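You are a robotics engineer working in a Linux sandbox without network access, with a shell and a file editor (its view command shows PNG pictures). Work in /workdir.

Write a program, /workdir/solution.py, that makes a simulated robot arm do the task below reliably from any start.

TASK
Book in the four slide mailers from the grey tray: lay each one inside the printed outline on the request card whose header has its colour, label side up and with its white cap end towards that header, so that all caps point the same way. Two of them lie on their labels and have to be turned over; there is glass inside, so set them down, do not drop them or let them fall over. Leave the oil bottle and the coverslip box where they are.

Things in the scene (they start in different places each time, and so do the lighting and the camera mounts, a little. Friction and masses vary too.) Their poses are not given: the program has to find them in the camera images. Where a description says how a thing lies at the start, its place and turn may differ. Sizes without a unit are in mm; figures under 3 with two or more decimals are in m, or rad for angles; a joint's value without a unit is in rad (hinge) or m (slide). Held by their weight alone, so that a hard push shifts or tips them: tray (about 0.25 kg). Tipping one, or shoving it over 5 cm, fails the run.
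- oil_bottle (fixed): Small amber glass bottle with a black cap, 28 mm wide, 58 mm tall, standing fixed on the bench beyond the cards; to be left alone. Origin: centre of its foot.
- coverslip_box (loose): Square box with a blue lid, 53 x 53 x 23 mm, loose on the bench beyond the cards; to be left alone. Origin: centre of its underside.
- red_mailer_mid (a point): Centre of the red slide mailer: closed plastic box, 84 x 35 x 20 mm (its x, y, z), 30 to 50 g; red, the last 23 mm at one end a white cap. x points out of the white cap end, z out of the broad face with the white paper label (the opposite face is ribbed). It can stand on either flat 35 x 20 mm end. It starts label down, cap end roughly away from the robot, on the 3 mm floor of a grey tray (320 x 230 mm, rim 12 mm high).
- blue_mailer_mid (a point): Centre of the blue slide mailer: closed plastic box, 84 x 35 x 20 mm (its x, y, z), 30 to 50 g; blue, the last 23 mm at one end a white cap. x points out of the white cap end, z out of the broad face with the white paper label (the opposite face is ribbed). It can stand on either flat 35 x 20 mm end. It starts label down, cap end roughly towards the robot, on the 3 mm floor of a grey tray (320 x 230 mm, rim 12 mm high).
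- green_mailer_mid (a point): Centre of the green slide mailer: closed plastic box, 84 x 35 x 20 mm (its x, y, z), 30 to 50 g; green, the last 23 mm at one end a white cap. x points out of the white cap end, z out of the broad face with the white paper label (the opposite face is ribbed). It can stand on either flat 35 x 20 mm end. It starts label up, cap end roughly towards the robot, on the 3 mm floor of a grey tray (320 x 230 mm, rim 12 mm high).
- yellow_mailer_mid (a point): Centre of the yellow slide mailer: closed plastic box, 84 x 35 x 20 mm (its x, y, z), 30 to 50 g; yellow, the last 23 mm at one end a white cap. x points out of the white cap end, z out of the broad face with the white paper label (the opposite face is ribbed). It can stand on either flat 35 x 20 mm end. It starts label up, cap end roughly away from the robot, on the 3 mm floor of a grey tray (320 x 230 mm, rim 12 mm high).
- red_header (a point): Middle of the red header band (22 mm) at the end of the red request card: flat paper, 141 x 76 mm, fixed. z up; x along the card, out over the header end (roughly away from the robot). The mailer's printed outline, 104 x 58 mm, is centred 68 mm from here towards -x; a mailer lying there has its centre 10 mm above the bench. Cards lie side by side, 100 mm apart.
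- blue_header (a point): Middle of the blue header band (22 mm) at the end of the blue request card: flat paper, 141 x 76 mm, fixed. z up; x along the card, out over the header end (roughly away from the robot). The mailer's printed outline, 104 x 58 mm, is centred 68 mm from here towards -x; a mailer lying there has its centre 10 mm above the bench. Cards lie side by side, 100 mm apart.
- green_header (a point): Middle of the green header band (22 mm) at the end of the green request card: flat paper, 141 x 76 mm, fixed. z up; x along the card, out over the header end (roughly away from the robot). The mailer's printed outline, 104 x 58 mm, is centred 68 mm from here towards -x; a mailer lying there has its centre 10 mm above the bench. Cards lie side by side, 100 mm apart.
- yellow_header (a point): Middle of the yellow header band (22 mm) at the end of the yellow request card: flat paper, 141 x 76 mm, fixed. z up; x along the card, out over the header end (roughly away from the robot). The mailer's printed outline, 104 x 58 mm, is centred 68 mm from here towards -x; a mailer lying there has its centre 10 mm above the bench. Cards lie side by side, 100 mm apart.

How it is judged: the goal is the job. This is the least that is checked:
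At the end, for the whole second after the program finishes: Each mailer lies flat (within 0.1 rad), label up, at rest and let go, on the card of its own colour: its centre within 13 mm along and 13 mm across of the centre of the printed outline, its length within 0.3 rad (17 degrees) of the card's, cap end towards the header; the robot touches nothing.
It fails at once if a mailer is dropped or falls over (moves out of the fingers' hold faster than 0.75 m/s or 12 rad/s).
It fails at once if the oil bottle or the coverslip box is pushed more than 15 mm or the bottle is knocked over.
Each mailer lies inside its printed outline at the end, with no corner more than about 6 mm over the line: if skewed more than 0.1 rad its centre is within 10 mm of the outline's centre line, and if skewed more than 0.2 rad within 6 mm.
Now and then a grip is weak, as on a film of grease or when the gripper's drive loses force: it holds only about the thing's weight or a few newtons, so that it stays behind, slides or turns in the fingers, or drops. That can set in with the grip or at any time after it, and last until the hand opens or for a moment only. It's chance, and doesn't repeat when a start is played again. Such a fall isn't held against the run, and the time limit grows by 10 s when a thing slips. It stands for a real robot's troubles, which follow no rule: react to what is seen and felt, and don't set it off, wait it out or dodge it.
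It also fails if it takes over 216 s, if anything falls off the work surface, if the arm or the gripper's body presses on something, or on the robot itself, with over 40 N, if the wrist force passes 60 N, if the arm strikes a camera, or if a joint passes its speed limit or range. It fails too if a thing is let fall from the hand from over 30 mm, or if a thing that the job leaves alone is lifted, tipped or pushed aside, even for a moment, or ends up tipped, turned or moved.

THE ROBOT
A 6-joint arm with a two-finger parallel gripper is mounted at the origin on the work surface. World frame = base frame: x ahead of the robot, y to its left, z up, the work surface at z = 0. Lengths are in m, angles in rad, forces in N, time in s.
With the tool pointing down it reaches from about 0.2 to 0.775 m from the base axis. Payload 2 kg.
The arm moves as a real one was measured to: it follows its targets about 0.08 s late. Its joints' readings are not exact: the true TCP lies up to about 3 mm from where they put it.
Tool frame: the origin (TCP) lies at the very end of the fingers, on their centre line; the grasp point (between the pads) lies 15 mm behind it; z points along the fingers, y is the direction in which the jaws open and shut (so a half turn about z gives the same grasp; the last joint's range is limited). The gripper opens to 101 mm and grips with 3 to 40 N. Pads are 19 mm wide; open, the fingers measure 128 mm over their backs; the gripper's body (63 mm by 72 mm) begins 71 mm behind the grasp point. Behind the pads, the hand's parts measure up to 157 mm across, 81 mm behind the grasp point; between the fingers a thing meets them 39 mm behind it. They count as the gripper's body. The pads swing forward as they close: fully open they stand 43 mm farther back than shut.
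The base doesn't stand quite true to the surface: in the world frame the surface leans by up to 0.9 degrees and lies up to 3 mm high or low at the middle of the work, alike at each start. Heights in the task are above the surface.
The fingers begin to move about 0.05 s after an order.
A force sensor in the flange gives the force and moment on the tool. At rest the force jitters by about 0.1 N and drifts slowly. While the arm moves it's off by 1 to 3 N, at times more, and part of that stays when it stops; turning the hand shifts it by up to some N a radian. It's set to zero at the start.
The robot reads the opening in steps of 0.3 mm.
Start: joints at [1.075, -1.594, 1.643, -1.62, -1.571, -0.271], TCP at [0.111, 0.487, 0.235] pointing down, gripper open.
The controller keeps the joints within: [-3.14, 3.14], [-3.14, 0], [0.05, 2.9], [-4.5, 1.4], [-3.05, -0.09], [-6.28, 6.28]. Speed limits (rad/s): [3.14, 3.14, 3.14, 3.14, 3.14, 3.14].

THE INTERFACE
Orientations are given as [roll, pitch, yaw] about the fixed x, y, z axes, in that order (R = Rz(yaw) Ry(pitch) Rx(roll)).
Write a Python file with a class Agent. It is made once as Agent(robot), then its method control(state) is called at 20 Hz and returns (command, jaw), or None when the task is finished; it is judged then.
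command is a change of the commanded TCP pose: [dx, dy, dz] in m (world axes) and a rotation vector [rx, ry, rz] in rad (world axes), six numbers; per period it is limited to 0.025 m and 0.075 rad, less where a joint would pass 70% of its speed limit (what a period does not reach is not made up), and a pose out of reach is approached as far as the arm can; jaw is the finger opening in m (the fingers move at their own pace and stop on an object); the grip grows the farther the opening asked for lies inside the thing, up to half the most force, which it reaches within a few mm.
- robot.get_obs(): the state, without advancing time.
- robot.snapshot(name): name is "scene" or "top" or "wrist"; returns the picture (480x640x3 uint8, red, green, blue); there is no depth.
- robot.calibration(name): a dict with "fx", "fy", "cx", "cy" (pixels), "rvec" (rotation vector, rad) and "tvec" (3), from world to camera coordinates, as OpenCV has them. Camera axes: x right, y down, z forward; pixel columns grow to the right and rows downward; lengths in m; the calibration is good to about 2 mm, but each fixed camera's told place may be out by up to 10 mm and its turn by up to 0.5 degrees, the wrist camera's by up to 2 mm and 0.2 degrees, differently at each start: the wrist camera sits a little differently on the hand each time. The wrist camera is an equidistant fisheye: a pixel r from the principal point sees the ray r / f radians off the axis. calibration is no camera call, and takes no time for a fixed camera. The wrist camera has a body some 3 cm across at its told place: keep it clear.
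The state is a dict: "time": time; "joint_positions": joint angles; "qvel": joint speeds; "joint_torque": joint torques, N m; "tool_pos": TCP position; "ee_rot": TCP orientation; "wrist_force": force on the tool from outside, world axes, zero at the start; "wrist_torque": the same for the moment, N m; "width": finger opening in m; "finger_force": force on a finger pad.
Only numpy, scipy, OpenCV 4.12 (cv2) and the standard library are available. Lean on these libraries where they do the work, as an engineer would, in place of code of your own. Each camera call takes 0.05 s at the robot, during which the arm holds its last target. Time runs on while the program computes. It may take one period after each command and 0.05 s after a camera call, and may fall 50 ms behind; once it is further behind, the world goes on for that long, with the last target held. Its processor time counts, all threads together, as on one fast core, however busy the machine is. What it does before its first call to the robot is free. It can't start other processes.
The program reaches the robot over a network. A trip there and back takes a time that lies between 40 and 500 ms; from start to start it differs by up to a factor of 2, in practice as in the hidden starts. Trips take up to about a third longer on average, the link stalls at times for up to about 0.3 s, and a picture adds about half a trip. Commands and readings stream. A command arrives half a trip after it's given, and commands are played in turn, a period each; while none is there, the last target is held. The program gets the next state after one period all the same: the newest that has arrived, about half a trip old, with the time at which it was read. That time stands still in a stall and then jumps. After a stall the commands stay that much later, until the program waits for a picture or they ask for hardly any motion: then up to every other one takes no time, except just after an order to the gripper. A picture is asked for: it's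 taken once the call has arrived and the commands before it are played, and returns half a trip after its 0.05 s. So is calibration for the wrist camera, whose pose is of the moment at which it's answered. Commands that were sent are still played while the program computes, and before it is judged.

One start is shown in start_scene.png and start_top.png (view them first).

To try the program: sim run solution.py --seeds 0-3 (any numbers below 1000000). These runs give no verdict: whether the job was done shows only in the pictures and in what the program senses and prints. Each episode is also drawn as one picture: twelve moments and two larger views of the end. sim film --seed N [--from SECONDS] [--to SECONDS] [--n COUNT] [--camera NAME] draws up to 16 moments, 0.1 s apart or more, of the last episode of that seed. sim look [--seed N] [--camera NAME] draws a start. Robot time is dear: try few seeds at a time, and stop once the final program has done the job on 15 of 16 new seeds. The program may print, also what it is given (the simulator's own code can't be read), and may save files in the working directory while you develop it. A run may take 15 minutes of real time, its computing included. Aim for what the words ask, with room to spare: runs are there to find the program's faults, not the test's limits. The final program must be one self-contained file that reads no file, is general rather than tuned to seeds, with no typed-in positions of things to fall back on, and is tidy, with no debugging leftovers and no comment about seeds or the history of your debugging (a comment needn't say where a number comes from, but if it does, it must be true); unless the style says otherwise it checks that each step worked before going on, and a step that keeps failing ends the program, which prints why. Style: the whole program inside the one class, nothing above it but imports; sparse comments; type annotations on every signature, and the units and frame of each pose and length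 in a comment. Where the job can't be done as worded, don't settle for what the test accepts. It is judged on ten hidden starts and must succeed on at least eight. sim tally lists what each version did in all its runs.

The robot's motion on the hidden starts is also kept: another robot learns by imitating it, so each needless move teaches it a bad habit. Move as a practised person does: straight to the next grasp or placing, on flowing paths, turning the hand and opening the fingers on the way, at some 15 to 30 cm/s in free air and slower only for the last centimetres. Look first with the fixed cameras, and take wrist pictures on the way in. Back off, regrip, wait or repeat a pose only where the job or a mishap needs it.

```bash
cd /workdir; ls -la; sim --help; nproc; python3 -V
```

View /workdir/start_scene.png

View /workdir/start_top.png

```text
total 796
drwxr-xr-x  3 agent agent   4096 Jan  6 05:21 .
drwxr-xr-x 23 root  root    4096 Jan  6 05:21 ..
drwxr-xr-x  2 agent agent   4096 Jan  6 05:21 pics
-rw-r--r--  1 agent agent 396178 Jan  1  1970 start_scene.png
-rw-r--r--  1 agent agent 403128 Jan  1  1970 start_top.png
usage: sim [-h] {run,look,film,tally} ...

positional arguments:
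  {run,look,film,tally}

options:
  -h, --help            show this help message and exit
4
Python 3.13.15
```

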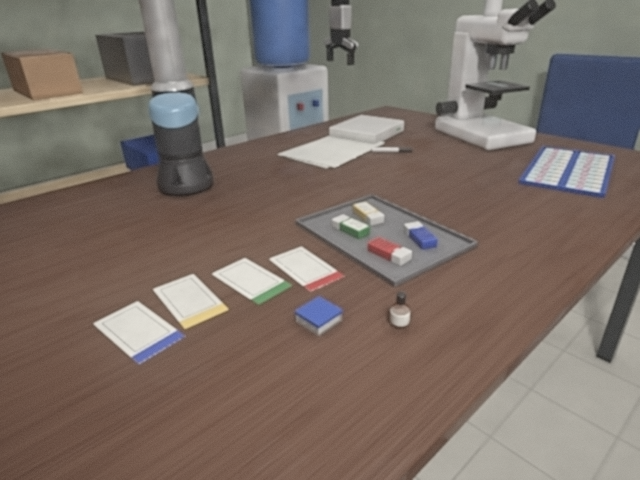

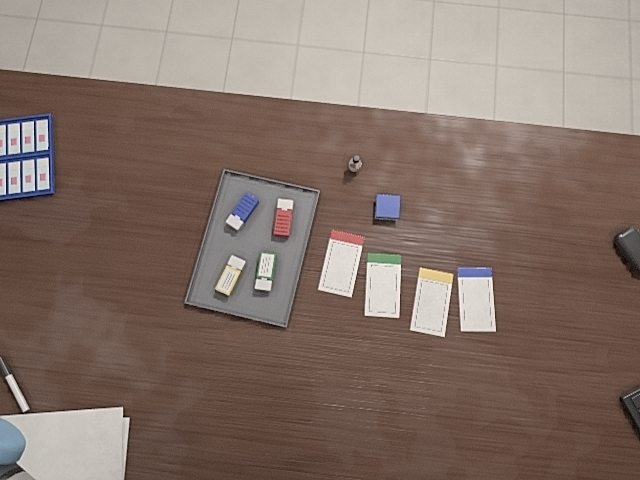

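```bash
cd /workdir; for c in run look film tally; do sim $c --help; done; ls pics; sim look --seed 1 --camera wrist; sim look --seed 1; python3 -c "import cv2,scipy,numpy;print(cv2.__version__,scipy.__version__,numpy.__version__)"; python3 -c "import matplotlib"
```

```text
usage: sim run [-h] [--seeds SEEDS] [--film] program

positional arguments:
  program

options:
  -h, --help     show this help message and exit
  --seeds SEEDS
  --film
usage: sim look [-h] [--seed SEED] [--camera CAMERA]

options:
  -h, --help       show this help message and exit
  --seed SEED
  --camera CAMERA
usage: sim film [-h] [--seed SEED] [--from START] [--to STOP] [--n N]
                [--camera CAMERA]

options:
  -h, --help       show this help message and exit
  --seed SEED
  --from START
  --to STOP
  --n N
  --camera CAMERA
usage: sim tally [-h] [program]

positional arguments:
  program

options:
  -h, --help  show this help message and exit
picture: /workdir/pics/look_1.png
picture: /workdir/pics/look_2.png
4.12.0 1.16.1 2.3.5
Traceback (most recent call last):
  File "<string>", line 1, in <module>
    import matplotlib
ModuleNotFoundError: No module named 'matplotlib'
```

View /workdir/pics/look_1.png

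View /workdir/pics/look_2.png

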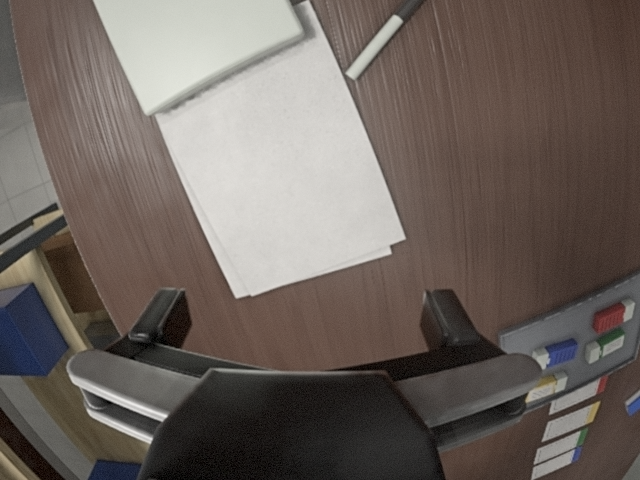

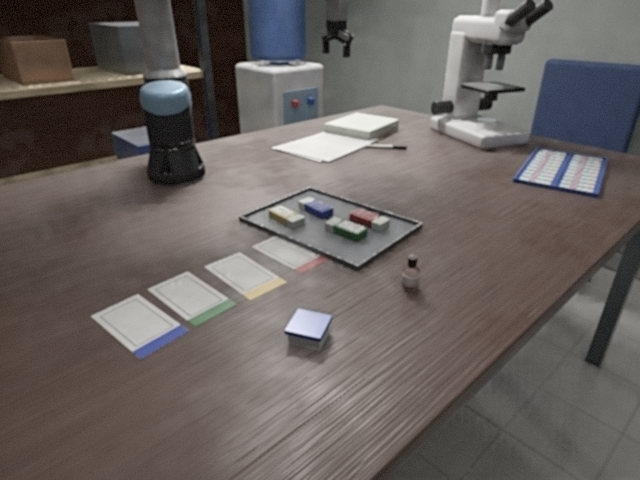

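```bash
cd /workdir; mkdir -p data; cat > probe.py <<'E'
import numpy as np, cv2, pickle, time, os
class Agent:
    def __init__(s, robot):
        s.r=robot; d={}
        d['obs']=robot.get_obs()
        for n in ['top','scene','wrist']:
            d[n]=robot.snapshot(n); d[n+'_cal']=robot.calibration(n)
            print(n,d[n+'_cal'],robot.get_obs()['time'])
        print(d['obs'])
        pickle.dump(d,open('/workdir/data/p%d.pkl'%int(time.time()*1000),'wb'))
    def control(s,st):
        return None
E
sim run probe.py --seeds 0-7; ls data
```

```text
seed 0: ran (2.53 s)
  peaks (forces smoothed over 0.04 s; joint_speed as a share of its limit): {'wrist_N': 0.03, 'joint_speed': 0.0}
  printed:
    top {'fx': 533.2824080664049, 'fy': 533.2824080664049, 'cx': 320.30587012709844, 'cy': 235.13478953016812, 'rvec': array([ 2.07591579, -2.13406623,  0.23800551]), 'tvec': array([-0.00425428,  0.59318877,  1.04997348])} 0.2417
    scene {'fx': 451.58874388500766, 'fy': 451.58874388500766, 'cx': 325.1232542334497, 'cy': 237.20979143403284, 'rvec': array([ 1.95551619,  0.87201877, -0.49331084]), 'tvec': array([-0.38708676, -0.19100578,  1.23451614])} 0.6083
    wrist {'fx': 371.64829954431775, 'fy': 371.64829954431775, 'cx': 319.8220307101757, 'cy': 234.96211648840898, 'rvec': array([-2.72728607,  0.3068107 ,  0.06109879]), 'tvec': array([-0.00726283,  0.38558554,  0.6036759 ])} 1.1417
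    {'time': 0.0, 'joint_positions': array([ 1.074696, -1.5939  ,  1.6434  , -1.6203  , -1.5708  , -0.271308]), 'qvel': array([ 0.00084537, -0.00027272, -0.00107546, -0.0014546 , -0.00064028,
           -0.00040106]), 'joint_torque': array([ 1.45897580e-01, -2.15399915e+01, -2.25004082e+01, -2.44073360e+00,
            2.77523825e-03,  1.72181204e-02]), 'tool_pos': array([0.11144577, 0.4874148 , 0.23499387]), 'ee_rot': array([ 3.14158813e+00, -2.55445470e-06,  1.34600400e+00]), 'wrist_force': array([0., 0., 0.]), 'wrist_torque': array([-8.06386705e-05, -1.13461186e-03,  6.86338511e-04]), 'finger_force': 0.0, 'width': 0.10082}
seed 1: ran (2.53 s)
  peaks (forces smoothed over 0.04 s; joint_speed as a share of its limit): {'wrist_N': 0.03, 'joint_speed': 0.0}
  printed:
    top {'fx': 533.2824080664049, 'fy': 533.2824080664049, 'cx': 320.30587012709844, 'cy': 235.13478953016812, 'rvec': array([ 2.05442678, -2.13873329,  0.23681711]), 'tvec': array([0.02253058, 0.58313122, 1.0676077 ])} 0.2333
    scene {'fx': 451.58874388500766, 'fy': 451.58874388500766, 'cx': 325.1232542334497, 'cy': 237.20979143403284, 'rvec': array([ 1.91879747,  0.83548382, -0.48888033]), 'tvec': array([-0.40348734, -0.17858848,  1.22863119])} 0.575
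    wrist {'fx': 371.64829954431775, 'fy': 371.64829954431775, 'cx': 319.8220307101757, 'cy': 234.96211648840898, 'rvec': array([-2.72728623,  0.30681083,  0.06109873]), 'tvec': array([-0.00725957,  0.3855864 ,  0.60367449])} 1.1333
    {'time': 0.0, 'joint_positions': array([ 1.074696, -1.5939  ,  1.6434  , -1.6203  , -1.5708  , -0.271296]), 'qvel': array([-0.0002096 ,  0.00047097, -0.00085046, -0.00088316,  0.00229538,
            0.00093008]), 'joint_torque': array([  0.15522112, -21.59637083, -22.47912868,  -2.43434857,
             0.0502859 ,   0.04005823]), 'tool_pos': array([0.11144577, 0.4874148 , 0.23499387]), 'ee_rot': array([ 3.14158813e+00, -2.55450898e-06,  1.34599200e+00]), 'wrist_force': array([0., 0., 0.]), 'wrist_torque': array([0.0131508 , 0.00876669, 0.00495536]), 'finger_force': 0.0, 'width': 0.10082}
seed 2: ran (2.25 s)
  peaks (forces smoothed over 0.04 s; joint_speed as a share of its limit): {'wrist_N': 0.03, 'joint_speed': 0.0}
  printed:
    top {'fx': 533.2824080664049, 'fy': 533.2824080664049, 'cx': 320.30587012709844, 'cy': 235.13478953016812, 'rvec': array([ 1.99867105, -2.20998958,  0.25765455]), 'tvec': array([0.04310958, 0.59583085, 1.07545896])} 0.25
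    scene {'fx': 451.58874388500766, 'fy': 451.58874388500766, 'cx': 325.1232542334497, 'cy': 237.20979143403284, 'rvec': array([ 1.95603069,  0.87471017, -0.52612539]), 'tvec': array([-0.37851494, -0.20124558,  1.24174059])} 0.4917
    wrist {'fx': 371.64829954431775, 'fy': 371.64829954431775, 'cx': 319.8220307101757, 'cy': 234.96211648840898, 'rvec': array([-2.72728611,  0.30681075,  0.06109882]), 'tvec': array([-0.00725001,  0.38558824,  0.60367043])} 0.8833
    {'time': 0.0, 'joint_positions': array([ 1.074708, -1.5939  ,  1.6434  , -1.6203  , -1.5708  , -0.271296]), 'qvel': array([-0.00039985, -0.00048153,  0.00142243, -0.00026924,  0.00155617,
           -0.00152282]), 'joint_torque': array([ 1.46052034e-01, -2.16342697e+01, -2.25020884e+01, -2.44159071e+00,
            6.67650065e-03, -3.09502195e-02]), 'tool_pos': array([0.11143992, 0.48741613, 0.23499387]), 'ee_rot': array([ 3.14158813e+00, -2.55450898e-06,  1.34600400e+00]), 'wrist_force': array([0., 0., 0.]), 'wrist_torque': array([-0.00020188,  0.00191052,  0.00144071]), 'finger_force': 0.0, 'width': 0.10082}
seed 3: ran (2.4 s)
  peaks (forces smoothed over 0.04 s; joint_speed as a share of its limit): {'wrist_N': 0.03, 'joint_speed': 0.0}
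  printed:
    top {'fx': 533.2824080664049, 'fy': 533.2824080664049, 'cx': 320.30587012709844, 'cy': 235.13478953016812, 'rvec': array([ 2.14158403, -2.09273134,  0.20400883]), 'tvec': array([-0.01029947,  0.5745536 ,  1.09186854])} 0.2333
    scene {'fx': 451.58874388500766, 'fy': 451.58874388500766, 'cx': 325.1232542334497, 'cy': 237.20979143403284, 'rvec': array([ 1.95487373,  0.87554716, -0.50819276]), 'tvec': array([-0.38146453, -0.21071925,  1.24604953])} 0.5333
    wrist {'fx': 371.64829954431775, 'fy': 371.64829954431775, 'cx': 319.8220307101757, 'cy': 234.96211648840898, 'rvec': array([-2.72728601,  0.30681066,  0.06109868]), 'tvec': array([-0.00725884,  0.38558695,  0.60367567])} 1.0167
    {'time': 0.0, 'joint_positions': array([ 1.074696, -1.5939  ,  1.6434  , -1.6203  , -1.5708  , -0.271296]), 'qvel': array([-6.51089012e-04,  9.64278872e-04,  6.19243819e-04,  3.44443814e-05,
            3.30398435e-04, -1.16456457e-03]), 'joint_torque': array([ 1.10066984e-01, -2.16979435e+01, -2.25117745e+01, -2.39335500e+00,
            2.69651922e-02, -6.14542321e-03]), 'tool_pos': array([0.11144577, 0.4874148 , 0.23499387]), 'ee_rot': array([ 3.14158813e+00, -2.55450898e-06,  1.34599200e+00]), 'wrist_force': array([0., 0., 0.]), 'wrist_torque': array([-0.01035289,  0.00162155,  0.00789227]), 'finger_force': 0.0, 'width': 0.10082}
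seed 4: ran (2.75 s)
  peaks (forces smoothed over 0.04 s; joint_speed as a share of its limit): {'wrist_N': 0.03, 'joint_speed': 0.0}
  printed:
    top {'fx': 533.2824080664049, 'fy': 533.2824080664049, 'cx': 320.30587012709844, 'cy': 235.13478953016812, 'rvec': array([ 2.18231434, -2.0092141 ,  0.23988224]), 'tvec': array([-0.04938603,  0.5840326 ,  1.06874197])} 0.25
    scene {'fx': 451.58874388500766, 'fy': 451.58874388500766, 'cx': 325.1232542334497, 'cy': 237.20979143403284, 'rvec': array([ 1.92506313,  0.8712141 , -0.53202825]), 'tvec': array([-0.38113256, -0.1605047 ,  1.24277081])} 0.7
    wrist {'fx': 371.64829954431775, 'fy': 371.64829954431775, 'cx': 319.8220307101757, 'cy': 234.96211648840898, 'rvec': array([-2.72728622,  0.30681064,  0.06109858]), 'tvec': array([-0.0072615 ,  0.38558566,  0.60367456])} 1.3583
    {'time': 0.0, 'joint_positions': array([ 1.074696, -1.5939  ,  1.6434  , -1.6203  , -1.5708  , -0.271296]), 'qvel': array([-8.42442568e-05,  5.63293738e-04,  1.83587277e-05, -1.50063921e-03,
           -7.23530145e-05, -3.81654917e-05]), 'joint_torque': array([  0.13855393, -21.66762883, -22.51196712,  -2.42454068,
            -0.03177411,  -0.02350736]), 'tool_pos': array([0.11144577, 0.4874148 , 0.23499387]), 'ee_rot': array([ 3.14158813e+00, -2.55450898e-06,  1.34599200e+00]), 'wrist_force': array([0., 0., 0.]), 'wrist_torque': array([ 0.00183652, -0.00343491,  0.01607368]), 'finger_force': 0.0, 'width': 0.10082}
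seed 5: ran (2.51 s)
  peaks (forces smoothed over 0.04 s; joint_speed as a share of its limit): {'wrist_N': 0.03, 'joint_speed': 0.0}
  printed:
    top {'fx': 533.2824080664049, 'fy': 533.2824080664049, 'cx': 320.30587012709844, 'cy': 235.13478953016812, 'rvec': array([ 1.99446675, -2.21922449,  0.24458138]), 'tvec': array([0.04543147, 0.57977821, 1.06208481])} 0.3917
    scene {'fx': 451.58874388500766, 'fy': 451.58874388500766, 'cx': 325.1232542334497, 'cy': 237.20979143403284, 'rvec': array([ 1.93435549,  0.86309471, -0.48382508]), 'tvec': array([-0.39888959, -0.18874724,  1.23679981])} 0.6833
    wrist {'fx': 371.64829954431775, 'fy': 371.64829954431775, 'cx': 319.8220307101757, 'cy': 234.96211648840898, 'rvec': array([-2.7272861 ,  0.30681076,  0.06109878]), 'tvec': array([-0.00725189,  0.38558797,  0.6036716 ])} 1.125
    {'time': 0.0, 'joint_positions': array([ 1.074696, -1.5939  ,  1.6434  , -1.6203  , -1.5708  , -0.271308]), 'qvel': array([ 0.00049703,  0.0018121 , -0.00029147, -0.0021813 ,  0.00110196,
           -0.00042505]), 'joint_torque': array([ 1.42806718e-01, -2.17464290e+01, -2.25550311e+01, -2.40472410e+00,
           -4.33136412e-02,  2.00369167e-02]), 'tool_pos': array([0.11144577, 0.4874148 , 0.23499387]), 'ee_rot': array([ 3.14158813e+00, -2.55445470e-06,  1.34600400e+00]), 'wrist_force': array([0., 0., 0.]), 'wrist_torque': array([-0.01546917, -0.00544068, -0.00131974]), 'finger_force': 0.0, 'width': 0.10082}
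seed 6: ran (2.19 s)
  peaks (forces smoothed over 0.04 s; joint_speed as a share of its limit): {'wrist_N': 0.03, 'joint_speed': 0.0}
  printed:
    top {'fx': 533.2824080664049, 'fy': 533.2824080664049, 'cx': 320.30587012709844, 'cy': 235.13478953016812, 'rvec': array([ 2.14432077, -2.08647877,  0.22936834]), 'tvec': array([-0.03871096,  0.59433058,  1.06869832])} 0.175
    scene {'fx': 451.58874388500766, 'fy': 451.58874388500766, 'cx': 325.1232542334497, 'cy': 237.20979143403284, 'rvec': array([ 1.94622923,  0.85805292, -0.49004851]), 'tvec': array([-0.3991641 , -0.18260869,  1.23234476])} 0.45
    wrist {'fx': 371.64829954431775, 'fy': 371.64829954431775, 'cx': 319.8220307101757, 'cy': 234.96211648840898, 'rvec': array([-2.72728587,  0.30681081,  0.06109885]), 'tvec': array([-0.00725965,  0.38558638,  0.60367537])} 0.8167
    {'time': 0.0, 'joint_positions': array([ 1.074696, -1.5939  ,  1.6434  , -1.6203  , -1.5708  , -0.271296]), 'qvel': array([-7.42231474e-04,  1.51734555e-03,  5.64678635e-04, -1.62109572e-03,
            1.43031870e-04,  7.56487488e-05]), 'joint_torque': array([ 1.25184481e-01, -2.16721667e+01, -2.25049331e+01, -2.38424933e+00,
            4.78239199e-02,  1.92457164e-02]), 'tool_pos': array([0.11144577, 0.4874148 , 0.23499387]), 'ee_rot': array([ 3.14158813e+00, -2.55450898e-06,  1.34599200e+00]), 'wrist_force': array([0., 0., 0.]), 'wrist_torque': array([ 0.00191333, -0.01035221,  0.00713823]), 'finger_force': 0.0, 'width': 0.10082}
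seed 7: ran (2.24 s)
  peaks (forces smoothed over 0.04 s; joint_speed as a share of its limit): {'wrist_N': 0.03, 'joint_speed': 0.0}
  printed:
    top {'fx': 533.2824080664049, 'fy': 533.2824080664049, 'cx': 320.30587012709844, 'cy': 235.13478953016812, 'rvec': array([ 2.20380578, -1.97718516,  0.24918972]), 'tvec': array([-0.05992537,  0.58171851,  1.04930759])} 0.2333
    scene {'fx': 451.58874388500766, 'fy': 451.58874388500766, 'cx': 325.1232542334497, 'cy': 237.20979143403284, 'rvec': array([ 1.94821078,  0.80912028, -0.51413535]), 'tvec': array([-0.39906089, -0.17182243,  1.21822102])} 0.4667
    wrist {'fx': 371.64829954431775, 'fy': 371.64829954431775, 'cx': 319.8220307101757, 'cy': 234.96211648840898, 'rvec': array([-2.72728631,  0.30681074,  0.06109863]), 'tvec': array([-0.00725971,  0.38558695,  0.60367605])} 0.8583
    {'time': 0.0, 'joint_positions': array([ 1.074696, -1.5939  ,  1.6434  , -1.6203  , -1.5708  , -0.271308]), 'qvel': array([-0.00052586,  0.00025967,  0.0005329 , -0.00068228,  0.00189677,
           -0.0012829 ]), 'joint_torque': array([  0.13743753, -21.62369208, -22.5397816 ,  -2.34324642,
            -0.02626768,  -0.05977186]), 'tool_pos': array([0.11144577, 0.4874148 , 0.23499387]), 'ee_rot': array([ 3.14158813e+00, -2.55445470e-06,  1.34600400e+00]), 'wrist_force': array([0., 0., 0.]), 'wrist_torque': array([ 0.0121993 , -0.00425216, -0.01126366]), 'finger_force': 0.0, 'width': 0.10082}
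8 run
p1799212926638.pkl
p1799212926708.pkl
p1799212927290.pkl
p1799212927360.pkl
p1799212931938.pkl
p1799212932725.pkl
p1799212932760.pkl
p1799212932808.pkl
```

```bash
cd /workdir; cat > mont.py <<'E'
import pickle,glob,cv2,numpy as np
from scipy.spatial.transform import Rotation as R
ims=[]
for f in sorted(glob.glob('data/p*.pkl')):
    d=pickle.load(open(f,'rb'))
    c=d['top_cal'];Rm=R.from_rotvec(c['rvec']).as_matrix()
    print(-Rm.T@c['tvec'])
    xs=np.arange(0.85,0.25,-0.001);ys=np.arange(0.45,-0.45,-0.001)
    X,Y=np.meshgrid(xs,ys,indexing='ij');P=np.stack([X,Y,0*X],-1)@Rm.T+c['tvec']
    ims.append(cv2.remap(d['top'],(P[...,0]/P[...,2]*c['fx']+c['cx']).astype('f4'),(P[...,1]/P[...,2]*c['fy']+c['cy']).astype('f4'),cv2.INTER_CUBIC)[...,::-1])
cv2.imwrite('m.png',np.vstack([np.hstack(ims[i:i+2]) for i in range(0,8,2)]))
c=d['wrist_cal'];Rm=R.from_rotvec(c['rvec']).as_matrix();o=d['obs'];Rt=R.from_euler('xyz',o['ee_rot']).as_matrix()
print(Rt.T@(-Rm.T@c['tvec']-o['tool_pos']),Rt.T@Rm.T)
c=d['scene_cal'];Rm=R.from_rotvec(c['rvec']).as_matrix();print(-Rm.T@c['tvec'])
E
python3 mont.py
```

View /workdir/m.png

```text
[0.33925292 0.01321301 1.18246255]
[ 0.32436077 -0.00185458  1.17265617]
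[ 0.35181668 -0.00333592  1.18262789]
[ 0.34689364 -0.01398295  1.15490458]
[ 0.32622969 -0.01553395  1.17434038]
[0.33643351 0.00865857 1.16317173]
[ 0.3202183  -0.01343413  1.15771916]
[ 0.36180739 -0.01632693  1.16861983]
[ 0.08978978  0.00648787 -0.17153749] [[ 8.83293509e-04 -9.21494630e-01 -3.88390095e-01]
 [ 9.99999404e-01  5.64986263e-04  9.33754952e-04]
 [-6.41015106e-04 -3.88390689e-01  9.21494581e-01]]
[ 1.12254925 -0.49502444  0.45407654]
```

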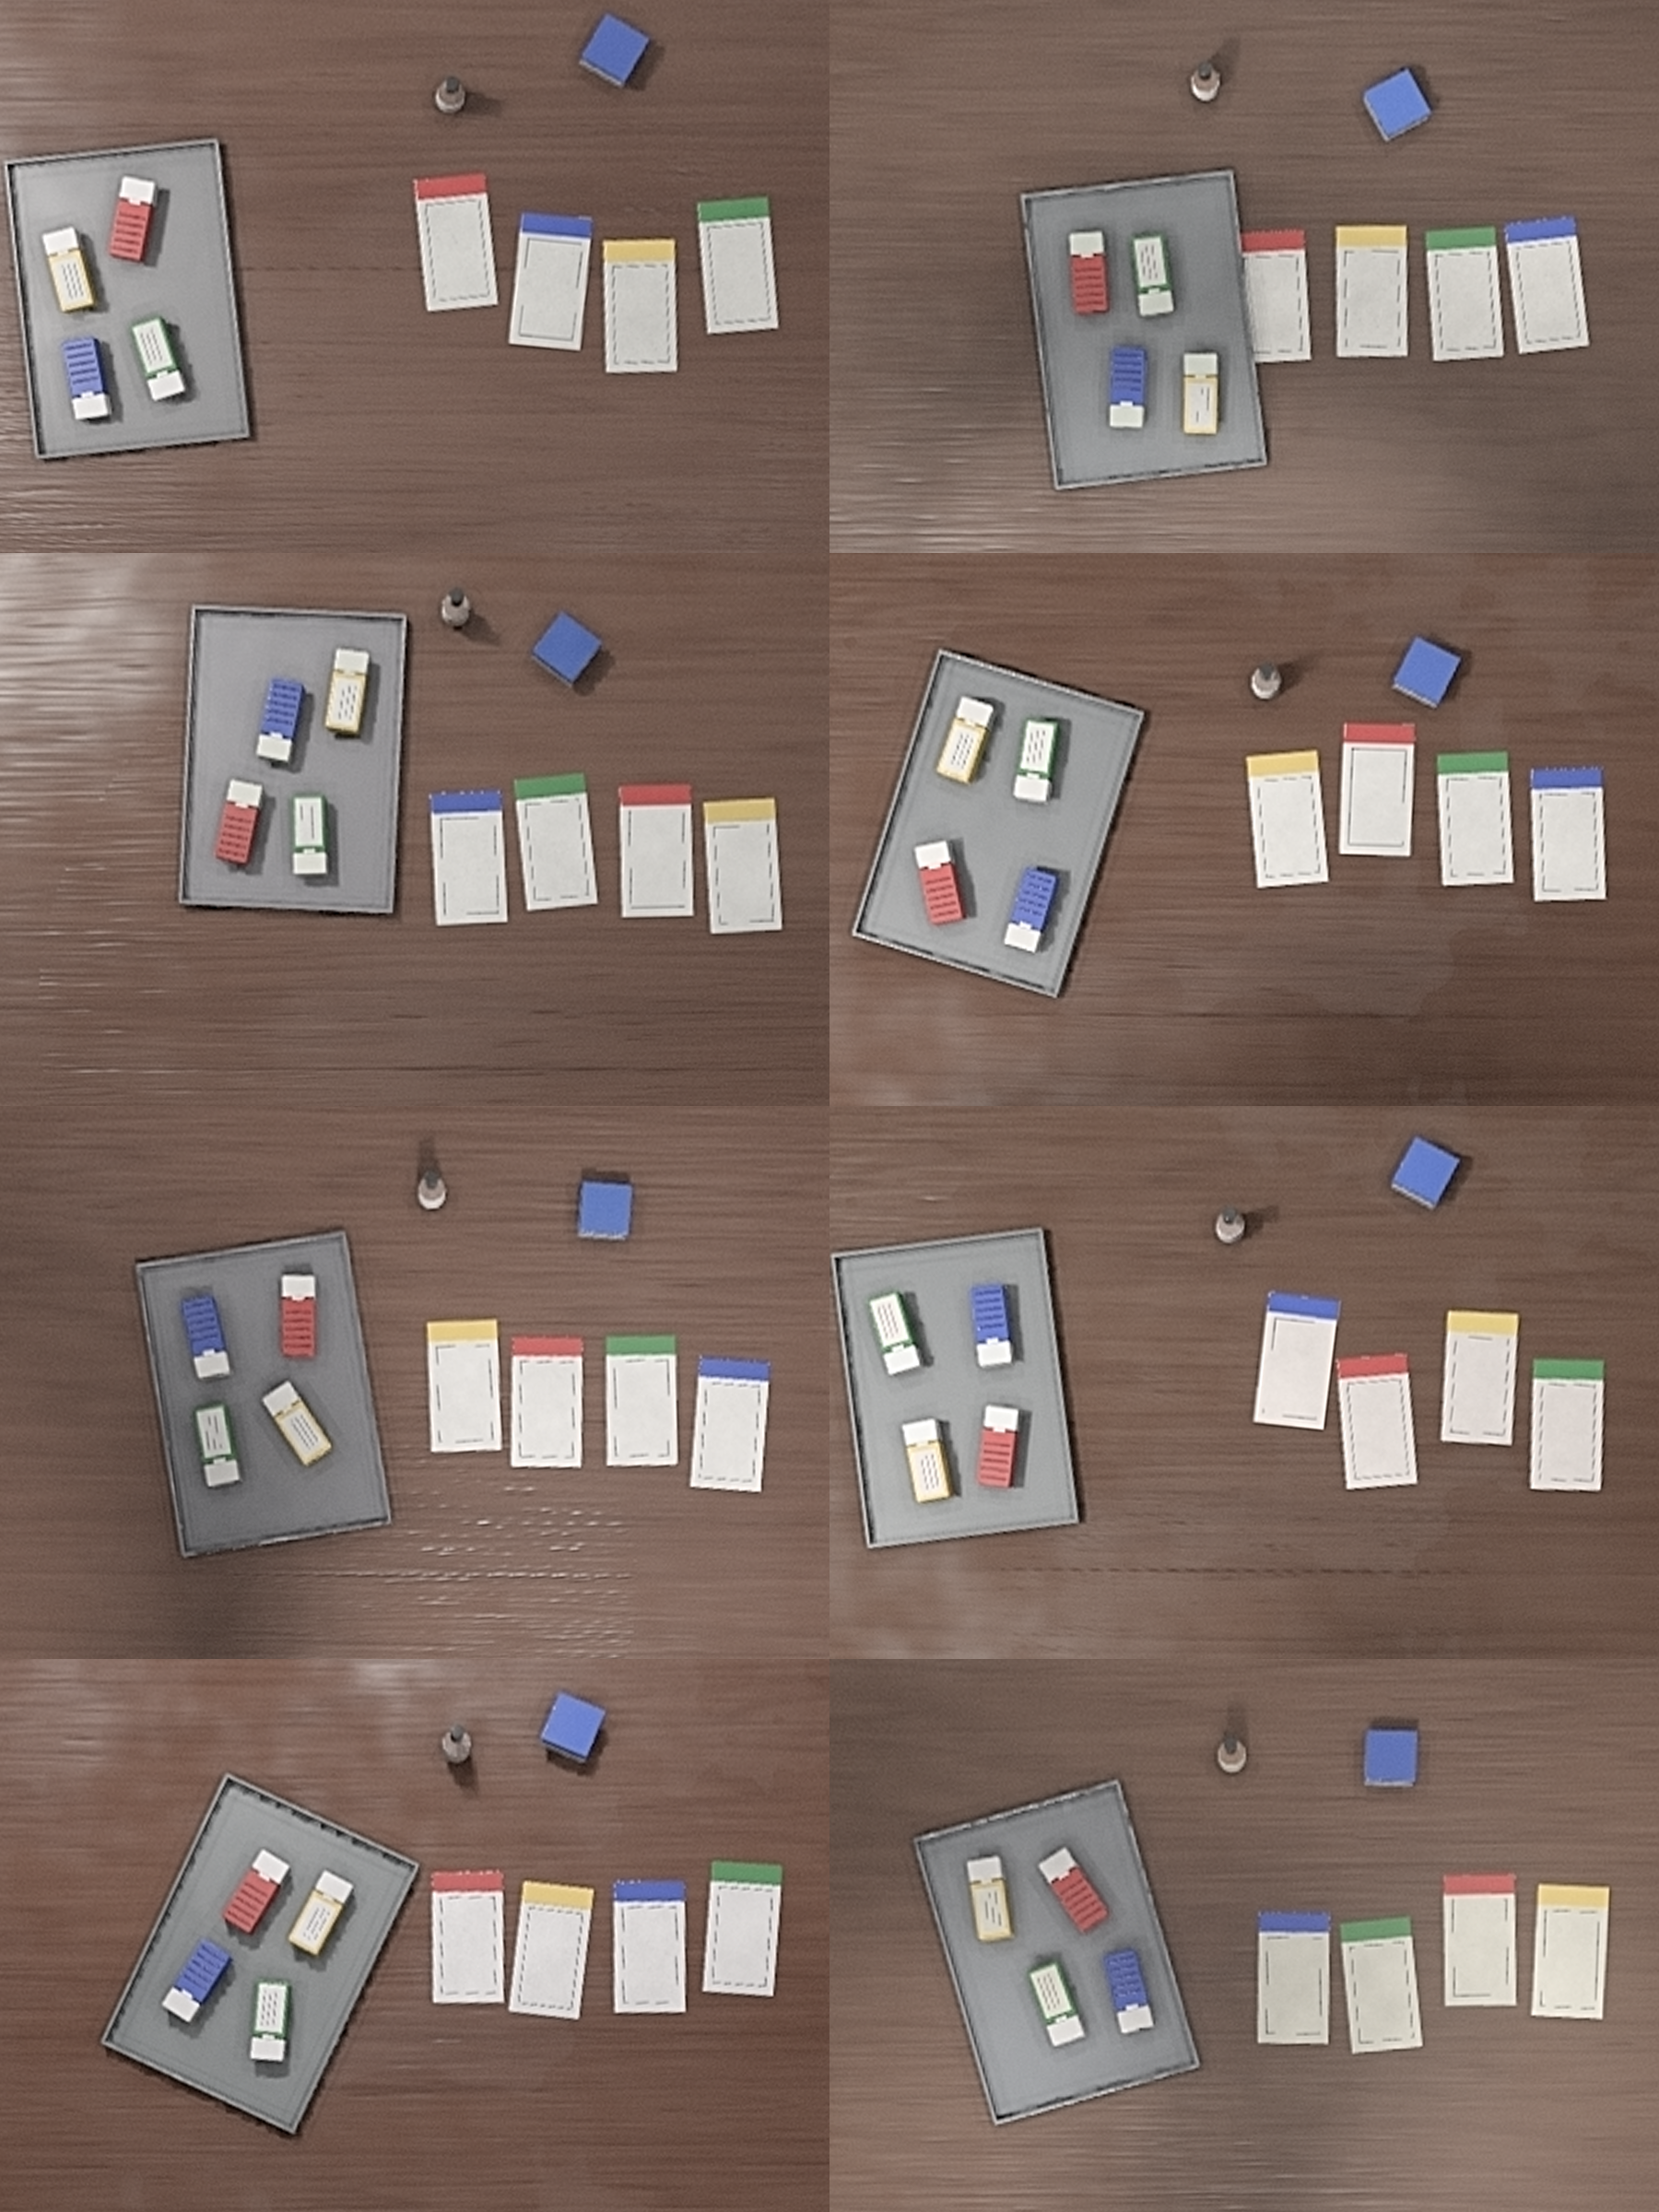

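```bash
cd /workdir; cat > fk.py <<'E'
import numpy as np
from scipy.spatial.transform import Rotation as R
def fk(q,d=[.1625,0,0,.1333,.0997,.0996],a=[0,-.425,-.3922,0,0,0],al=[np.pi/2,0,0,np.pi/2,-np.pi/2,0]):
    T=np.diag([-1.,-1,1,1])
    for i in range(6):
        c,s,ca,sa=np.cos(q[i]),np.sin(q[i]),np.cos(al[i]),np.sin(al[i])
        T=T@np.array([[c,-s*ca,s*sa,a[i]*c],[s,c*ca,-c*sa,a[i]*s],[0,sa,ca,d[i]],[0,0,0,1]])
    return T
if __name__=='__main__':
    T=fk([1.074696,-1.5939,1.6434,-1.6203,-1.5708,-0.271296]);print(T,R.from_matrix(T[:3,:3]).as_euler('xyz'))
E
python3 fk.py
cat > probe2.py <<'E'
import numpy as np, cv2, pickle, time
from scipy.spatial.transform import Rotation as R
def rot(p): return R.from_euler('ZYX',[p[3],p[4],np.pi])
class Agent:
    def __init__(s, robot):
        s.r=robot; s.st=robot.get_obs(); s.log=[]; s.pics=[]; s.jaw=.101
        s.cal={n:robot.calibration(n) for n in ['top','scene','wrist']}
        s.p=np.r_[s.st['tool_pos'],s.st['ee_rot'][2],0]; s.g=s.run(); s.tag=''
    def to(s,q):
        c=np.r_[q[:3]-s.p[:3],(rot(q)*rot(s.p).inv()).as_rotvec()]; s.p=np.array(q,float); return c
    def move(s,q,v=.25):
        q=np.array(q,float);d=q-s.p; n=int(max(np.linalg.norm(d[:3])/v,np.linalg.norm(d[3:])/1.2)*20)+1
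        w=np.convolve(np.ones(n),np.hanning(10)[1:-1]); w=np.cumsum(w)/w.sum(); p0=s.p.copy()
        for u in w: yield s.to(p0+d*u)
    def wait(s,n):
        for i in range(n): yield np.zeros(6)
    def pic(s,n='wrist'):
        im=s.r.snapshot(n); o=s.r.get_obs(); s.pics.append((s.tag,n,im,o,s.p.copy(),s.r.calibration(n)))
    def touch(s,x,y,w,tilt=0,yaw=0):
        s.jaw=w; s.tag='touch %s'%((x,y,w,tilt),)
        yield from s.move([x,y,.04,yaw,tilt]); yield from s.move([x,y,.016 if tilt else .008,yaw,tilt],.08); yield from s.wait(8)
        f0=s.st['wrist_force'][2]
        while s.st['wrist_force'][2]-f0<3 and s.p[2]>-.03: yield s.to(s.p-[0,0,.0003,0,0])
        z=s.st['tool_pos'][2]; yield from s.wait(8)
        print(s.tag,'z first',round(z,4),'cmd',s.p[2].round(4),'z',s.st['tool_pos'][2].round(4),'F',(s.st['wrist_force'][2]-f0).round(1),s.st['width'])
        yield from s.move([x,y,.04,yaw,tilt],.1)
    def run(s):
        s.pic('top'); s.pic()
        s.jaw=.055; s.tag='tray'
        yield from s.move([.52,.33,.10,0,0]); s.pic()
        yield from s.move([.52,.33,.08,0,-.7]); s.pic()
        yield from s.move([.52,.33,.08,0,.6]); s.pic(); s.pic('scene')
        s.tag='cards'
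        yield from s.move([.52,-.15,.06,0,0]); s.pic()
        yield from s.touch(.55,-.35,.0); s.pic()
        yield from s.touch(.35,-.2,.0)
        yield from s.touch(.55,.08,.0)
        yield from s.touch(.35,.08,.0)
        yield from s.touch(.35,.08,.035); s.pic()
        yield from s.touch(.35,.08,.055)
        yield from s.touch(.35,.08,.035,.785)
        yield from s.touch(.35,.08,.035,-.785)
        pickle.dump((s.log,s.pics,s.cal),open('/workdir/data/q.pkl','wb'))
    def control(s,st):
        s.st=st; c=next(s.g,None); s.log.append((s.tag,st,s.p.copy(),s.jaw))
        return None if c is None else (c,s.jaw)
E
sim run probe2.py --seeds 0
```

```text
[[ 9.74837744e-01 -2.22915617e-01  4.97882787e-06  1.12012502e-01]
 [-2.22915617e-01 -9.74837744e-01  1.48193943e-06  4.86993089e-01]
 [ 4.52320189e-06 -2.55450898e-06 -1.00000000e+00  4.68380970e-01]
 [ 0.00000000e+00  0.00000000e+00  0.00000000e+00  1.00000000e+00]] [-3.14159010e+00 -4.52320189e-06 -2.24804327e-01]
seed 0: stopped at 21.57 s: the force at the wrist passed 60 N (21.57 s)
  peaks (forces smoothed over 0.04 s; joint_speed as a share of its limit): {'wrist_N': 61.13, 'joint_speed': 0.63}
  printed:
    touch (0.55, -0.35, 0.0, 0) z first -0.0004 cmd -0.0025 z -0.0007 F 28.2 0.0
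seed 0 drawn, picture: /workdir/pics/film_9_0.png
1 run
```

View /workdir/pics/film_9_0.png

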